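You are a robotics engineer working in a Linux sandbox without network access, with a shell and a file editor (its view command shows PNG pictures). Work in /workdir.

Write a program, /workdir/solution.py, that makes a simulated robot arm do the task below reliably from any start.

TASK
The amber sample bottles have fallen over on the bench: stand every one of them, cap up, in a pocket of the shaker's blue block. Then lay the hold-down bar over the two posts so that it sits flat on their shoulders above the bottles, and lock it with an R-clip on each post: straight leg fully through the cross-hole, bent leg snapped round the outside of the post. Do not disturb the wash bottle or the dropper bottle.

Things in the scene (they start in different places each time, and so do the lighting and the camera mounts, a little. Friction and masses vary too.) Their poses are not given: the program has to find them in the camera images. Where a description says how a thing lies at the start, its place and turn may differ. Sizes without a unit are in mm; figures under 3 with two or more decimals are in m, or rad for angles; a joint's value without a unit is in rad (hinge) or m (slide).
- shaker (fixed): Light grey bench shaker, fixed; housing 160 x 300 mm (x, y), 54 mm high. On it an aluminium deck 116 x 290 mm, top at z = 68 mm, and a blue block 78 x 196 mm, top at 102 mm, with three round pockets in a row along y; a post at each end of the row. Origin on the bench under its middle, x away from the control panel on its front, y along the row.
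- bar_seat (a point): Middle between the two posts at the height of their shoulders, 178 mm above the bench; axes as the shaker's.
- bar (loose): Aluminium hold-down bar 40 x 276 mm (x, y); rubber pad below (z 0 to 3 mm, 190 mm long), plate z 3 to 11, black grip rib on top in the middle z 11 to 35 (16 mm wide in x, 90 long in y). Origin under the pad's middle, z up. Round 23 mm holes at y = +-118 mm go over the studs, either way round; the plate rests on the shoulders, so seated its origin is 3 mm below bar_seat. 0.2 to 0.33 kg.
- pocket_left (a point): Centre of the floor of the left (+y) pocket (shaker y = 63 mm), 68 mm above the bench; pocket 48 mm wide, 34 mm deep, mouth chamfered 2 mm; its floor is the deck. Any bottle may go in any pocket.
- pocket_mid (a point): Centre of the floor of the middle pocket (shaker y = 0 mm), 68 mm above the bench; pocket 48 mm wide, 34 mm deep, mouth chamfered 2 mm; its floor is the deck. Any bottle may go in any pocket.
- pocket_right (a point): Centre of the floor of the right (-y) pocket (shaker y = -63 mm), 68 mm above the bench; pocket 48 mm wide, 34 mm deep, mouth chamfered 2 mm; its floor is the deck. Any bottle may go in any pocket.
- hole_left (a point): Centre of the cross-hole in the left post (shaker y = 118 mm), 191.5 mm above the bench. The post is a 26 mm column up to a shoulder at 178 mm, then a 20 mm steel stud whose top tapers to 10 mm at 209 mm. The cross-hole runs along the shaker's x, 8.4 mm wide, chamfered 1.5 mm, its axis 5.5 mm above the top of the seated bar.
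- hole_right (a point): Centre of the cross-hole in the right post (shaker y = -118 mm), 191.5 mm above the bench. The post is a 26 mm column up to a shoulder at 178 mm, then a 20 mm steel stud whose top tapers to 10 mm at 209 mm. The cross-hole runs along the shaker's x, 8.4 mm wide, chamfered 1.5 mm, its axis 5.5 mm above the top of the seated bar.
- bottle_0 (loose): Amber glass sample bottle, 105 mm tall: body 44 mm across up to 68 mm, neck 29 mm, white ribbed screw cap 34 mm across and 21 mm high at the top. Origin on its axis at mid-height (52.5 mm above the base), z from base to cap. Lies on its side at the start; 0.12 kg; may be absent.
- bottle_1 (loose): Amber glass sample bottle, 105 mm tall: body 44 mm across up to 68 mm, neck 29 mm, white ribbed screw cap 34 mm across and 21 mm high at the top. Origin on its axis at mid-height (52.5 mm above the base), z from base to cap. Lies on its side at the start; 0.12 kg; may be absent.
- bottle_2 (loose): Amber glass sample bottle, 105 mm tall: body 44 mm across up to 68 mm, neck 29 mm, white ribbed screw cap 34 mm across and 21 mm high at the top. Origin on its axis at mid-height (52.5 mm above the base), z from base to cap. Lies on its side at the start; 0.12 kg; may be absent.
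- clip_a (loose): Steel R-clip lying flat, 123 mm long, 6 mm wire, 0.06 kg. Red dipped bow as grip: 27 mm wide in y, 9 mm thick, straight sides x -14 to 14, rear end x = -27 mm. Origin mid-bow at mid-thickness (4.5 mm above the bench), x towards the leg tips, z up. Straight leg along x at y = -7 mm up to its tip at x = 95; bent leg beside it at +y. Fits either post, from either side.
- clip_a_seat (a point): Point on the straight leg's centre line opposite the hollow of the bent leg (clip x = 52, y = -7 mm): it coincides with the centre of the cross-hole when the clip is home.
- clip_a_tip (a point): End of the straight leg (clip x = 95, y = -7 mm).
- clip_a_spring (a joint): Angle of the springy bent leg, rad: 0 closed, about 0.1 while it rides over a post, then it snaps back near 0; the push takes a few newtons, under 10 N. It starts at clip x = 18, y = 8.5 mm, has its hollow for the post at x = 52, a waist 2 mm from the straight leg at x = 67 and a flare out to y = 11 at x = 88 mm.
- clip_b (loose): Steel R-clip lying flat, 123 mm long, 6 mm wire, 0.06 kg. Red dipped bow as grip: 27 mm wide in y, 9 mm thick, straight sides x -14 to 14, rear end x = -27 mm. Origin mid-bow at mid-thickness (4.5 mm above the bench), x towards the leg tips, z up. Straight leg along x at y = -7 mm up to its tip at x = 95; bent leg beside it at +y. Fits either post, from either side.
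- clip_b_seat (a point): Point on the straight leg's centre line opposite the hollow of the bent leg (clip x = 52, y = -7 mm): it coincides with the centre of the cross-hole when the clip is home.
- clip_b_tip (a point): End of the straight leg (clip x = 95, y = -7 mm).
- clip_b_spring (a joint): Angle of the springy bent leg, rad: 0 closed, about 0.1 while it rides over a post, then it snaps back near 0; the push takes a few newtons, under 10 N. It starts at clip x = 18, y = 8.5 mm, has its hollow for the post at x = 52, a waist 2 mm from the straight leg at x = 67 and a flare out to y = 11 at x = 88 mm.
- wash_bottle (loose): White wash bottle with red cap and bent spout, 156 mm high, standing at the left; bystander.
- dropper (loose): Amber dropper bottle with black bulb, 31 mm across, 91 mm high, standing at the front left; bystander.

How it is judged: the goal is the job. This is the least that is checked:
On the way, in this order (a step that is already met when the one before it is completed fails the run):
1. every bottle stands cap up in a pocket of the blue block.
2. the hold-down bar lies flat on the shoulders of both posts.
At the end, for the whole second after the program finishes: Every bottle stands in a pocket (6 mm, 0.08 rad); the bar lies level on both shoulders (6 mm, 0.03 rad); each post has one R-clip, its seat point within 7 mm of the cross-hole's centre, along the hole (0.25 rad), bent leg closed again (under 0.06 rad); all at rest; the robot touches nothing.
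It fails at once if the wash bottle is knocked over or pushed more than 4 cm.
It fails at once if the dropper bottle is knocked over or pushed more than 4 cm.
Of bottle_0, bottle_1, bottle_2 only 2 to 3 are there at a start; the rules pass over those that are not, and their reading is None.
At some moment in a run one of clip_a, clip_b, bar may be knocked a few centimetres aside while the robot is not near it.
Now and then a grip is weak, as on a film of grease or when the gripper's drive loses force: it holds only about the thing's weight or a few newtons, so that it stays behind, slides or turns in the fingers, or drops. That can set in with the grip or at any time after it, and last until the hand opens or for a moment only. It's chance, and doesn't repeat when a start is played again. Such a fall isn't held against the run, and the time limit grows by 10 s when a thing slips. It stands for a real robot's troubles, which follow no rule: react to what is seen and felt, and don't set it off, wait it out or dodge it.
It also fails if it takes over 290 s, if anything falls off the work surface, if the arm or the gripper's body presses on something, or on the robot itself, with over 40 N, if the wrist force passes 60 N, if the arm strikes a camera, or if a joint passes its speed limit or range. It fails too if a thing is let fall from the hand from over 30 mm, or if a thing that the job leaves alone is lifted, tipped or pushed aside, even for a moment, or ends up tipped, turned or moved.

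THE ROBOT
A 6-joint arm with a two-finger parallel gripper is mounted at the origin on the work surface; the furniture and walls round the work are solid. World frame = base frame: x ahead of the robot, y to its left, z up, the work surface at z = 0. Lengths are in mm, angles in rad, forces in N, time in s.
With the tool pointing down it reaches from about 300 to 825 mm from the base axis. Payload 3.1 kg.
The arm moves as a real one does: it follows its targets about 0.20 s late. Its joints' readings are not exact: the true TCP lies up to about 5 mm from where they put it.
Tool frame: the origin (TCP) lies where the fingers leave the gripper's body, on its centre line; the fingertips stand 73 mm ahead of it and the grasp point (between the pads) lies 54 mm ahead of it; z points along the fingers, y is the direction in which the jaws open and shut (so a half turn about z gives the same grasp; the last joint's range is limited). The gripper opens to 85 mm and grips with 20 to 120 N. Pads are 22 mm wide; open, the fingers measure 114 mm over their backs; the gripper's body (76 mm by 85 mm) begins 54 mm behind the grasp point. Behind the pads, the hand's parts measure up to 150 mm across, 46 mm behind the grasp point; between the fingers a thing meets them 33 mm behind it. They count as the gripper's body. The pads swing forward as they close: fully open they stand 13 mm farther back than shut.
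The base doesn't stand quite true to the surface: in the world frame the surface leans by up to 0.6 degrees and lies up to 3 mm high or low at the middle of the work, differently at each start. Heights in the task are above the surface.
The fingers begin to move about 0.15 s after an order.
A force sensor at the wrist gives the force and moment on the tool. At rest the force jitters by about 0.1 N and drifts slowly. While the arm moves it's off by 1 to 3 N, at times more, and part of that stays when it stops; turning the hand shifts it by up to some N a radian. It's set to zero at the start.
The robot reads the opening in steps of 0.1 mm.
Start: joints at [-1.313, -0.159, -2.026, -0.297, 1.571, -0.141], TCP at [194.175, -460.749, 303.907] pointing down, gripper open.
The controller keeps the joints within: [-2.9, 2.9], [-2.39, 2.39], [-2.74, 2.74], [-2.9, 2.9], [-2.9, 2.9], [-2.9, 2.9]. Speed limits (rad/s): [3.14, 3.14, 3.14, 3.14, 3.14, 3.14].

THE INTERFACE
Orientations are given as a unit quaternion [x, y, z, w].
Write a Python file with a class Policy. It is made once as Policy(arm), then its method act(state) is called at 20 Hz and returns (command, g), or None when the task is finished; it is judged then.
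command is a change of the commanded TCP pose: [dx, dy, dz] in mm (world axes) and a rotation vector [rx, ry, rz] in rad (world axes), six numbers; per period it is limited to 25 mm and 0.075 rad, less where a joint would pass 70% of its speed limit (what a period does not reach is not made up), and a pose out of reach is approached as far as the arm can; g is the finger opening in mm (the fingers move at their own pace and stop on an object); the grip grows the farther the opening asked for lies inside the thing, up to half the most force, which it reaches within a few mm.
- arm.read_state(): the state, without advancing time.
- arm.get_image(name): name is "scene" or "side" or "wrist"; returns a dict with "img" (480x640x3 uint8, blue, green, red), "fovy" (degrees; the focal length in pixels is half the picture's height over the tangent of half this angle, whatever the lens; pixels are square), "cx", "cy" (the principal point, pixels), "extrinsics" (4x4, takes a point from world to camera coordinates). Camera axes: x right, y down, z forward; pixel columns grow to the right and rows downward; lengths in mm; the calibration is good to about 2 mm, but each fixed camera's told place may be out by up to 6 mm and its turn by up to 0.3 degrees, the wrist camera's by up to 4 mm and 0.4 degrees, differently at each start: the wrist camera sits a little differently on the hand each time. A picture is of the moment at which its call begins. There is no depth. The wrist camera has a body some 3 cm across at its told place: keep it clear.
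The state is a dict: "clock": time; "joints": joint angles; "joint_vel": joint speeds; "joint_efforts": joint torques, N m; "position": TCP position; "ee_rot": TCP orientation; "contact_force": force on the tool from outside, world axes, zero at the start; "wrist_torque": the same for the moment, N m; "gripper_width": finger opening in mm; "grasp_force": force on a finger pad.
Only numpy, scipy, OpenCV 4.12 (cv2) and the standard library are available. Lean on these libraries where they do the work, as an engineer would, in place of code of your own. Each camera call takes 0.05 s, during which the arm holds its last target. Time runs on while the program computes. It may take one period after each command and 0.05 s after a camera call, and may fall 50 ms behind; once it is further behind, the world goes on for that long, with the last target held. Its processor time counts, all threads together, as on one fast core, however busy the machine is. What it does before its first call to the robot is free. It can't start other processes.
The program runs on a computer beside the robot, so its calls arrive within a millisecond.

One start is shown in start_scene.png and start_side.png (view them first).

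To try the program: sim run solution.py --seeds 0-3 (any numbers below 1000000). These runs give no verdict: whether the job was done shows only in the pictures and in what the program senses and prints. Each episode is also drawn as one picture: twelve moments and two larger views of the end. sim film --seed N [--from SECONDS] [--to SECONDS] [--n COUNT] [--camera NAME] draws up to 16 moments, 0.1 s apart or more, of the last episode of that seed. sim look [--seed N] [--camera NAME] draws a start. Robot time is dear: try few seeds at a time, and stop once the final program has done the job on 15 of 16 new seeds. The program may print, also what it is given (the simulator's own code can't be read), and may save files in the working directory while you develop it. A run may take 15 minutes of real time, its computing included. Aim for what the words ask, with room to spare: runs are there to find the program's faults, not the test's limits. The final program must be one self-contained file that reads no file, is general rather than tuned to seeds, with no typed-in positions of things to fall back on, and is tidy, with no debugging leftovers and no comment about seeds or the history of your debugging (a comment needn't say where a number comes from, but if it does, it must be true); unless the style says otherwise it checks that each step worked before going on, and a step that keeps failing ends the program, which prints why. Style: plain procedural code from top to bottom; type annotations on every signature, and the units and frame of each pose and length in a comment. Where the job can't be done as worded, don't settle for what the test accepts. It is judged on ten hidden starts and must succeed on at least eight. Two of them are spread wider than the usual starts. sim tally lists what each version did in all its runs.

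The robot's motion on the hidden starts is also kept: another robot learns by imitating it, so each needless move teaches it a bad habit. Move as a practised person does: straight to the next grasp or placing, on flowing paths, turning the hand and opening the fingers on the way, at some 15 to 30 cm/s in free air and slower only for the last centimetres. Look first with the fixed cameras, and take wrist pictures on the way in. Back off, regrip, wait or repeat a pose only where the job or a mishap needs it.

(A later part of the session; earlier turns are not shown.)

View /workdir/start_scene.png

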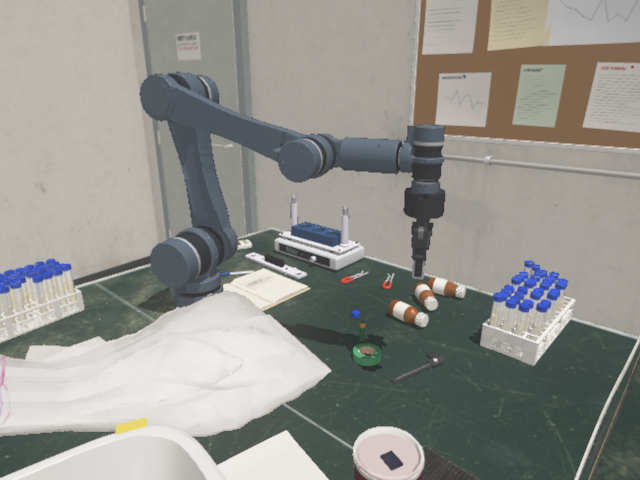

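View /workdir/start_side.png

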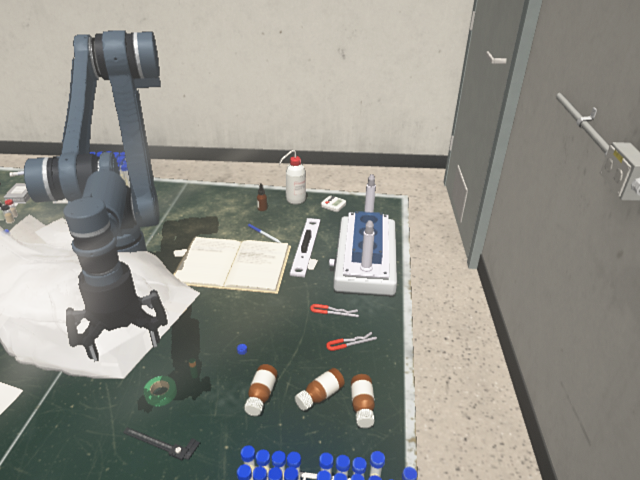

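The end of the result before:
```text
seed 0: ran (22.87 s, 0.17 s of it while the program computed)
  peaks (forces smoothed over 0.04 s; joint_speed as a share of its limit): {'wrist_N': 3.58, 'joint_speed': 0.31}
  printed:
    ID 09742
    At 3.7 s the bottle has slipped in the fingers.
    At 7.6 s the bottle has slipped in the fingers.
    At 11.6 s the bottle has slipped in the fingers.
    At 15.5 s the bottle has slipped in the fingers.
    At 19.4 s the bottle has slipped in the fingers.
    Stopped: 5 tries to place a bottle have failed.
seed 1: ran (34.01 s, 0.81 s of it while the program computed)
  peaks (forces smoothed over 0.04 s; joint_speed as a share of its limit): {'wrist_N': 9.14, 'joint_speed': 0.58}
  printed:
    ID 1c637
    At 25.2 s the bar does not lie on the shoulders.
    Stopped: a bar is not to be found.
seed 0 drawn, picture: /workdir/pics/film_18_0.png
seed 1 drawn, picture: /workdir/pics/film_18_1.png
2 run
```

```bash
cd /workdir; python3 rep.py 09742 fi 3 4 | head -30; cp a.png b.png; python3 rep.py 1c637 fi 0 26 | cut -c1-150
```

View /workdir/a.png

View /workdir/b.png

```text
3.73 v4 bottle measure_held/check_held/stand_ q=0.57 [-79.1   0.2  61.4   0.  -57.2 179.9] d [ 1.  -0.1 -0.6  0.   0.2 -0.1]
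3.73 v4 bottle measure_held/check_held/stand_ q=0.21 [-48.5  -0.2 -66.5 180.  -30.    0. ] d [ 0.5  0.3  0.4 -0.   2.9 -0. ]
3.73 v4 bottle measure_held/check_held/stand_ q=0.15 [-61.4   1.4 -57.1 180.  -41.6   0.1] d [ 0.4 -1.3  0.2  0.   1.3  0.1]
3.73 v4 bottle measure_held/check_held/stand_ q=0.08 [-72.4  -1.3 -45.9 180.  -52.4  -0. ] d [-0.1  1.4  0.  -0.   0.6 -0. ]
3.73 v4 bottle measure_held/check_held/stand_ q=0.16 [-82.2  -0.8 -33.  180.  -64.2  -0. ] d [-0.2  1.  -1.1 -0.  -1.3 -0. ]
3.73 v4 bottle measure_held/check_held/stand_ q=0.15 [-86.4  -0.5 -17.7 179.9 -75.7   0.1] d [-0.5  0.7  1.3  0.  -2.8 -0. ]
3.73 v4 bottle measure_held/check_held/stand_ q=0.23 [-90.4  -0.7  -1.9 179.8 -84.8   0.2] d [-0.2  0.8  1.2 -0.  -1.8  0. ]
3.73 v4 bottle measure_held/check_held/stand_ q=0.35 [-90.6   1.2  14.7   0.3 -85.9 179.8] d [ 0.6 -1.1  2.1 -0.  -1.2  0. ]
3.73 v4 bottle measure_held/check_held/stand_ q=0.37 [-91.7   0.2  31.1   0.1 -78.1 179.9] d [ 0.6 -0.1 -1.  -0.   1.1  0. ]
3.73 v4 bottle measure_held/check_held/stand_ q=0.38 [-87.    0.2  49.2   0.  -66.7 179.8] d [ 2.9 -0.  -2.   0.  -0.4 -0.2]
3.73 v4 bottle measure_held/check_held/stand_ q=0.56 [-79.4   0.1  61.9   0.  -57.2 179.9] d [ 1.2  0.  -1.2 -0.   0.1 -0.1]
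3.73 v4 bottle measure_held/check_held/stand_ q=0.37 [-67.8   0.9  69.2   0.  -48.1 179.8] d [-1.8 -0.8  4.1  0.   1.  -0.1]
3.73 v4 bottle measure_held/check_held/stand_ q=0.80 [ -53.8    1.4   77.9    0.   -38.3 -180. ] d [-0.7 -1.3  7.6 -0.   1.2  0. ]
3.73 v4 bottle measure_held/check_held/stand_ q=0.31 [ -49.9   -0.5   94.4    0.   -29.9 -179.7] d [-4.4  0.6 -3.4  0.   2.8  0.3]
3.73 v4 bottle measure_held/check_held/stand_ q=0.14 [-28.8  -0.7  99.7   0.  -19.  180. ] d [ 0.7  0.8  0.4 -0.   1.9 -0. ]
3.73 v4 bottle measure_held/check_held/stand_ q=0.15 [ -13.8   -0.5  105.7    0.    -8.1 -180. ] d [ 0.4  0.6 -2.   0.   1.1 -0. ]
3.73 v4 bottle measure_held/check_held/stand_ q=0.17 [  2.7  -1.  107.5   0.    2.5 180. ] d [ 0.3  1.1 -2.9 -0.   0.4 -0. ]
3.73 v4 bottle measure_held/check_held/stand_ q=0.14 [ 18.9  -0.3 103.8   0.   12.  180. ] d [ 0.3  0.5 -1.   0.   0.9 -0. ]
3.73 v4 bottle measure_held/check_held/stand_ q=0.13 [  33.6    0.9   97.2    0.    20.1 -180. ] d [ 0.3 -0.8  1.1 -0.   2.8  0. ]
3.73 v4 bottle measure_held/check_held/stand_ q=0.10 [  47.1    1.6   89.     0.    28.  -180. ] d [ 0.2 -1.4  2.4  0.   5.   0. ]
3.73 v4 bottle measure_held/check_held/stand_ q=0.10 [-92.5  -2.7  60.5   0.  -58.4 179.9] d [ 0.6  2.8  0.4 -0.   1.4 -0.1]
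3.73 v4 bottle measure_held/check_held/stand_ q=0.18 [ -95.1    3.    65.9    0.   -58.2 -179.8] d [-2.2 -2.8 -0.8  0.   1.1  0.2]
3.73 v4 bottle measure_held/check_held/stand_ q=0.20 [ -88.3    4.3   58.8    0.   -58.  -179.8] d [-2.5 -4.2 -1.   0.   1.   0.2]
3.73 v4 bottle measure_held/check_held/stand_ q=0.58 [-82.6  -0.6  62.7   0.  -59.  180. ] d [-1.9  0.7  5.5 -0.   1.9  0. ]
3.73 v4 bottle measure_held/check_held/stand_ q=0.56 [-79.4   0.1  61.9   0.  -57.2 179.9] d [ 1.2  0.  -1.2 -0.   0.1 -0.1]
3.73 v4 bottle measure_held/check_held/stand_ q=0.53 [-79.1   0.2  62.4   0.  -56.8 179.8] d [-4.1 -0.1  2.7 -0.  -0.2 -0.1]
3.73 v4 bottle measure_held/check_held/stand_ q=0.51 [-78.4   0.3  62.    0.  -56.6 179.9] d [-2.  -0.2 -6.2 -0.  -0.5 -0.1]
3.73 v4 bottle measure_held/check_held/stand_ q=0.08 [-70.3  -2.1  68.9   0.  -60.  179.9] d [ 2.3  2.2  0.6 -0.   2.9 -0. ]
2.38 v2 bottle pick_up/stand_bottle/fetch_and q=0.77 [ 649.1 -208.9   18.2  -87.3   89.9    0.1] d [ 3.8  2.4 -8.2 -0.  -0.1  0.2]
2.58 v3 bottle pick_up/stand_bottle/fetch_and q=0.75 [ 649.2 -209.    18.2  -87.3   89.9    0. ] d [ 0.1  0.   0.1 -0.   0.  -0.1]
4.18 v4 bottle measure_held/check_held/stand_ q=0.63 [-70.6   0.5  70.1   0.1 -49.6 179.6] d [ 1.3  0.1 -0.1 -0.  -0.4 -0.3]
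6.13 v5 bottle measure_held/look/stand_bottle q=0.60 [-70.9   0.7  70.3   0.1 -49.5 179.5] d [-0.  -0.2 -0.3 -0.  -0.1 -0.1]
6.13 v5 bottle measure_held/look/stand_bottle q=0.16 [-57.3   2.1 -56.9 179.9 -37.2  -0.2] d [ 0.5 -1.6  1.9  0.   3.3  0. ]
6.13 v5 bottle measure_held/look/stand_bottle q=0.15 [-69.7   1.3 -46.8 179.9 -48.   -0.2] d [ 0.7 -0.7  0.3  0.   2.4  0. ]
6.13 v5 bottle measure_held/look/stand_bottle q=0.12 [-78.5   1.  -34.5 179.9 -61.1  -0.2] d [-0.2 -0.5  0.2  0.  -0.7  0. ]
6.13 v5 bottle measure_held/look/stand_bottle q=0.21 [-86.7   2.  -20.5 179.8 -70.9  -0.1] d [-0.  -1.5 -1.2  0.  -0.5  0.1]
6.13 v5 bottle measure_held/look/stand_bottle q=0.14 [-89.9   2.5  -5.1 179.6 -82.1   0.2] d [-0.4 -2.   0.  -0.  -1.7  0.1]
6.13 v5 bottle measure_held/look/stand_bottle q=0.30 [-88.4   3.7  10.9   0.8 -86.6 178.9] d [-0.2 -3.2  3.1 -0.  -3.   0.1]
6.13 v5 bottle measure_held/look/stand_bottle q=0.38 [-91.3   1.2  27.7   0.4 -79.6 179.4] d [ 0.4 -0.7 -1.1 -0.   0.1  0. ]
6.13 v5 bottle measure_held/look/stand_bottle q=0.32 [-89.    0.8  44.1   0.2 -70.6 179.5] d [ 0.6 -0.2 -3.2  0.   1.  -0. ]
6.13 v5 bottle measure_held/look/stand_bottle q=0.26 [-81.2   0.1  61.4   0.1 -58.7 179.6] d [ 3.   0.4 -3.6 -0.  -0.9 -0. ]
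6.13 v5 bottle measure_held/look/stand_bottle q=0.62 [-71.9   0.8  70.4   0.1 -50.1 179.4] d [-0.7 -0.3 -1.1  0.   0.6 -0.3]
6.13 v5 bottle measure_held/look/stand_bottle q=0.25 [-56.9   1.2  77.6   0.1 -39.8 179.6] d [-0.6 -0.7  4.7 -0.   0.2 -0. ]
6.13 v5 bottle measure_held/look/stand_bottle q=0.22 [-48.    1.4  92.1   0.1 -30.2 179.7] d [-0.7 -0.9 -1.9  0.   0.6  0. ]
6.13 v5 bottle measure_held/look/stand_bottle q=0.20 [-32.7  -0.3  99.    0.1 -21.8 179.6] d [-0.1  0.8 -1.4 -0.   2.2 -0. ]
6.13 v5 bottle measure_held/look/stand_bottle q=0.11 [-20.2   1.9 100.7   0.1 -13.9 179.6] d [-3.6 -1.4  0.6  0.   4.3 -0.1]
6.13 v5 bottle measure_held/look/stand_bottle q=0.09 [ -0.3   0.7 103.1   0.1  -2.2 179.6] d [ 0.6 -0.2  0.4 -0.   2.6 -0.1]
6.13 v5 bottle measure_held/look/stand_bottle q=0.07 [ 15.8   1.  102.8   0.1   8.5 179.7] d [ 0.6 -0.5 -0.7  0.   2.  -0. ]
6.13 v5 bottle measure_held/look/stand_bottle q=0.08 [ 30.4   1.6  99.    0.1  18.  179.7] d [-0.4 -1.1 -0.6  0.   2.4 -0. ]
6.13 v5 bottle measure_held/look/stand_bottle q=0.09 [ 44.5   0.   90.5   0.1  27.7 179.7] d [ 0.1  0.5  1.3  0.   2.7 -0. ]
6.13 v5 bottle measure_held/look/stand_bottle q=0.08 [ 57.6  -1.4  79.8   0.1  35.3 179.8] d [ 1.5  1.9  2.5 -0.   5.1  0. ]
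6.13 v5 bottle measure_held/look/stand_bottle q=0.08 [-85.4   1.6  69.6   0.1 -47.9 179.7] d [-0.9 -1.  -0.2 -0.  -1.6  0. ]
6.13 v5 bottle measure_held/look/stand_bottle q=0.44 [-81.2  -1.3  79.6   0.1 -51.  179.3] d [ 4.1  1.8  1.   0.   1.4 -0.3]
6.13 v5 bottle measure_held/look/stand_bottle q=0.61 [-72.5   0.6  70.7   0.1 -50.3 179.4] d [ 3.8 -0.1  3.6 -0.   0.7 -0.2]
6.13 v5 bottle measure_held/look/stand_bottle q=0.52 [-74.5  -0.4  73.5   0.1 -50.4 179.3] d [-0.7  0.9  4.8  0.   0.9 -0.3]
6.13 v5 bottle measure_held/look/stand_bottle q=0.62 [-71.9   0.8  70.4   0.1 -50.1 179.4] d [-0.7 -0.3 -1.1  0.   0.6 -0.3]
6.13 v5 bottle measure_held/look/stand_bottle q=0.60 [-71.7   0.4  70.8   0.1 -49.8 179.5] d [-5.5  0.   3.3  0.   0.2 -0.1]
6.13 v5 bottle measure_held/look/stand_bottle q=0.50 [-67.1   1.1  66.5   0.1 -49.4 179.6] d [-5.  -0.6 -0.2  0.  -0.2 -0. ]
6.13 v5 bottle measure_held/look/stand_bottle q=0.15 [-65.6   2.1  75.8   0.1 -49.4 179.8] d [-2.4 -1.6 -0.6  0.  -0.1  0.1]
6.13 v5 shaker measure_shaker/look/stand_bott q=0.77 [603.4 166.6  -4.8   6.   -0.    0. ] d [-3.4  9.5 -4.8 -0.2 -0.   0. ]
6.83 v6 bottle measure_held/look/stand_bottle q=0.62 [-71.2   0.4  69.8   0.1 -49.9 179.6] d [-0.6  0.2  0.  -0.   0.4  0.1]
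6.83 v6 shaker measure_shaker/look/stand_bott q=0.76 [603.6 166.4  -4.9   6.   -0.    0. ] d [ 0.1 -0.2 -0.1  0.   0.   0. ]
9.03 v7 bottle stands_in/stand_bottle/fetch_a q=0.53 [603.7 166.3  63.    6.    0.4  -0.2] d [ 0.2 -0.  -0.1 -0.   0.4 -0.3]
11.68 v8 bottle pick_up/stand_bottle/fetch_and q=0.79 [ 432.8 -251.7   20.4 -106.5   89.9   -0.6] d [ 1.6  1.  -3.7 -0.  -0.1  0.1]
11.88 v9 bottle pick_up/stand_bottle/fetch_and q=0.79 [ 433.  -251.7   20.5 -106.6   90.    -0.7] d [-0.2  0.2 -0.  -0.   0.   0. ]
13.48 v10 bottle measure_held/check_held/stand_ q=0.54 [-71.8   0.2  70.1   0.1 -49.8 179.7] d [ 0.8  0.1 -0.4 -0.  -0.3 -0.2]
13.48 v10 bottle measure_held/check_held/stand_ q=0.17 [-58.5   0.3 -60.4 179.9 -37.9   0. ] d [ 0.7 -0.  -1.1  0.   2.   0. ]
13.48 v10 bottle measure_held/check_held/stand_ q=0.16 [-68.4   3.2 -48.1 179.9 -47.9   0.1] d [ 0.3 -2.8  1.  -0.   2.1  0.1]
13.48 v10 bottle measure_held/check_held/stand_ q=0.04 [-78.9   0.3 -36.3 179.9 -60.    0.1] d [ 0.   0.  -0.5 -0.  -0.   0. ]
13.48 v10 bottle measure_held/check_held/stand_ q=0.22 [-85.9  -0.1 -22.6 179.8 -72.7   0.2] d [-0.7  0.4 -0.6 -0.  -2.8  0. ]
13.48 v10 bottle measure_held/check_held/stand_ q=0.19 [-89.9   1.5  -6.4 179.6 -82.2   0.4] d [-0.2 -1.2  0.3 -0.  -2.2  0. ]
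13.48 v10 bottle measure_held/check_held/stand_ q=0.36 [-90.3   2.2   9.9   1.2 -87.7 178.9] d [ 0.3 -1.9  1.6 -0.  -2.4  0. ]
13.48 v10 bottle measure_held/check_held/stand_ q=0.50 [-91.8   1.1  26.3   0.3 -80.2 179.7] d [ 0.5 -0.7 -0.9 -0.   0.2 -0. ]
13.48 v10 bottle measure_held/check_held/stand_ q=0.47 [-92.6  -1.2  43.1   0.2 -72.9 179.8] d [-0.   1.6 -5.7 -0.   2.9 -0. ]
13.48 v10 bottle measure_held/check_held/stand_ q=0.35 [-82.8  -0.2  59.7   0.1 -59.8 179.9] d [ 2.3  0.6 -3.6 -0.  -0.2 -0. ]
13.48 v10 bottle measure_held/check_held/stand_ q=0.58 [-69.8   0.5  70.6   0.1 -48.4 179.8] d [ 2.4 -0.1  0.8  0.  -1.6 -0.2]
13.48 v10 bottle measure_held/check_held/stand_ q=0.30 [-58.6   0.6  76.8   0.1 -40.6 180. ] d [-0.9 -0.3  4.6 -0.   0.6  0. ]
13.48 v10 bottle measure_held/check_held/stand_ q=0.50 [-45.4   0.4  88.2   0.1 -30.8 179.9] d [ 1.2 -0.1  3.2  0.   0.8 -0. ]
13.48 v10 bottle measure_held/check_held/stand_ q=0.22 [-32.2  -1.6 100.2   0.  -20.5 180. ] d [ 2.3  1.9 -1.9 -0.   0.5 -0. ]
13.48 v10 bottle measure_held/check_held/stand_ q=0.16 [-17.7  -1.6 102.7   0.  -11.  180. ] d [ 0.7  1.9 -0.4 -0.   1.  -0. ]
13.48 v10 bottle measure_held/check_held/stand_ q=0.14 [ -1.9  -1.2 105.6   0.   -0.5 180. ] d [ 0.5  1.6 -1.6  0.   0.4 -0. ]
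13.48 v10 bottle measure_held/check_held/stand_ q=0.13 [ 14.9  -1.2 105.3   0.   10.3 180. ] d [ 0.8  1.5 -2.5 -0.  -0.4 -0. ]
13.48 v10 bottle measure_held/check_held/stand_ q=0.09 [ 28.9  -1.   99.7   0.   18.3 180. ] d [-0.5  1.3 -0.3 -0.   1.7 -0. ]
13.48 v10 bottle measure_held/check_held/stand_ q=0.11 [  43.8    1.4   91.6    0.    26.5 -180. ] d [ 0.6 -1.   1.1 -0.   3.4  0. ]
13.48 v10 bottle measure_held/check_held/stand_ q=0.04 [  56.8    0.9   82.3    0.1   35.4 -180. ] d [ 0.7 -0.5  1.6  0.   4.6  0. ]
13.48 v10 bottle measure_held/check_held/stand_ q=0.11 [ -86.8    3.    69.4    0.1  -48.8 -180. ] d [-0.4 -2.7 -0.7 -0.  -1.2  0.1]
13.48 v10 bottle measure_held/check_held/stand_ q=0.16 [ -81.6   -0.8   78.3    0.1  -51.5 -180. ] d [4.4 1.1 2.1 0.  1.5 0.1]
13.48 v10 bottle measure_held/check_held/stand_ q=0.54 [-71.5  -0.1  71.    0.1 -49.2 179.8] d [ 6.1  0.4  4.6 -0.  -0.8 -0.1]
13.48 v10 bottle measure_held/check_held/stand_ q=0.35 [ -74.7   -0.8   72.     0.1  -50.8 -180. ] d [-0.5  1.1  6.  -0.   0.8  0.1]
13.48 v10 bottle measure_held/check_held/stand_ q=0.58 [-69.8   0.5  70.6   0.1 -48.4 179.8] d [ 2.4 -0.1  0.8  0.  -1.6 -0.2]
13.48 v10 bottle measure_held/check_held/stand_ q=0.63 [-70.    0.1  70.6   0.1 -48.5 180. ] d [-3.1  0.2  5.1  0.  -1.5  0. ]
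13.48 v10 bottle measure_held/check_held/stand_ q=0.62 [-69.4   0.2  70.1   0.1 -48.4 179.9] d [-2.2  0.1 -3.9 -0.  -1.6  0. ]
13.48 v10 bottle measure_held/check_held/stand_ q=0.08 [-67.1   3.   74.4   0.1 -49.4 180. ] d [-2.8 -2.7 -0.4 -0.  -0.6  0. ]
15.53 v11 bottle measure_held/look/stand_bottle q=0.66 [-71.8   0.2  69.4   0.1 -50.1 179.7] d [-0.6 -0.   0.6  0.   0.3  0. ]
15.53 v11 shaker measure_shaker/look/stand_bott q=0.86 [603.6 167.2  -5.1   6.   -0.    0. ] d [ 0.2  0.9 -0.2 -0.   0.   0. ]
16.18 v12 bottle measure_held/look/stand_bottle q=0.63 [-72.1   0.3  69.7   0.1 -50.  179.6] d [ 0.  -0.1 -0.5  0.  -0.1 -0.1]
16.18 v12 shaker measure_shaker/look/stand_bott q=1.00 [603.3 166.9  -4.9   6.   -0.    0. ] d [-0.4 -0.3  0.2 -0.  -0.   0. ]
18.33 v13 bottle stands_in/stand_bottle/fetch_a q=0.73 [609.9 105.2  63.2   6.    0.5   0.4] d [ 0.2  1.   0.1 -0.   0.5  0.4]
20.03 v14 bar_ou pick_up/lay_bar/fetch_and_plac q=0.62 [433.  157.7  -2.2  -6.    0.   -0.1] d [-2.4  2.6 -2.2 -0.9  0.  -0.1]
20.23 v15 bar_ou pick_up/lay_bar/fetch_and_plac q=0.58 [433.1 157.4  -2.2  -6.1   0.   -0.1] d [ 0.1 -0.3 -0.  -0.  -0.  -0. ]
21.83 v16 bar_ou measure_held/check_held/lay_ba q=0.53 [  -0.6   -0.6   34.    90.    -0.1 -180. ] d [ 0.  -0.9 -0.3 -0.1 -0.  -0. ]
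21.83 v16 bar_ou measure_held/check_held/lay_ba q=0.24 [ -3.4  -1.   32.8  90.   -0.1 171.2] d [-0.4 -0.   0.6  0.   0.   1.1]
21.83 v16 bar_ou measure_held/check_held/lay_ba q=0.53 [ -0.9  -0.8  34.8  90.   -0.1 179.9] d [-0.2 -1.2 -1.2  0.  -0.  -0.2]
21.83 v16 bar_ou measure_held/check_held/lay_ba q=0.51 [  -0.8   -0.8   35.5   90.    -0.1 -179.5] d [-0.2 -5.2 -1.3 -0.1 -0.  -9.6]
21.83 v16 bar_ou measure_held/check_held/lay_ba q=0.36 [ -13.7   -0.7   34.8   89.9   -0.1 -180. ] d [-0.1 -0.  -1.2  0.  -0.  -0. ]
21.83 v16 bar_ou measure_held/check_held/lay_ba q=0.40 [ -13.7   -1.1   37.4   90.    -0.1 -179.1] d [-0.6  0.   3.2 -0.   0.   0.8]
21.83 v16 bar_ou measure_held/check_held/lay_ba q=0.37 [ -6.7  -0.7  34.8  89.9  -0.1 180. ] d [-0.1  0.  -1.1  0.  -0.  -0.1]
21.83 v16 bar_ou measure_held/check_held/lay_ba q=0.46 [  -1.2   -1.1   38.8   90.    -0.1 -178.2] d [-0.6  5.5  1.8  0.   0.   1.8]
21.83 v16 bar_ou measure_held/check_held/lay_ba q=0.53 [ -0.9  -0.8  34.8  90.   -0.1 179.9] d [-0.2 -1.2 -1.2  0.  -0.  -0.2]
21.83 v16 bar_ou measure_held/check_held/lay_ba q=0.46 [  -1.1   -1.1   38.3   90.    -0.1 -178.4] d [-0.5 -1.4  2.4 -0.   0.   1.6]
21.83 v16 bar_ou measure_held/check_held/lay_ba q=0.40 [  7.3  -0.7  34.9  90.   -0.1 180. ] d [-0.1 -0.  -1.2  0.  -0.  -0.1]
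21.83 v16 bar_ou measure_held/check_held/lay_ba q=0.33 [   7.3   -1.2   38.8   90.    -0.1 -178.1] d [-0.6 -0.   1.8  0.   0.   1.8]
22.68 v17 bar_ou measure_held/lay_bar/fetch_and q=0.63 [  -0.7   -0.6   34.3   90.    -0.1 -180. ] d [-0.  -0.1 -0.4  0.  -0.  -0. ]
22.68 v17 shaker measure_shaker/lay_bar/fetch_a q=0.78 [603.9 165.7  -5.1   6.   -0.    0. ] d [ 0.5 -1.2 -0.2 -0.   0.   0. ]
25.23 v18 bar_ou lies_on_posts/lay_bar/fetch_an q=0.45 [604.4 166.7 168.9   5.9  -0.    0. ] d [ 0.6  1.1 -1.  -0.  -0.   0. ]
```

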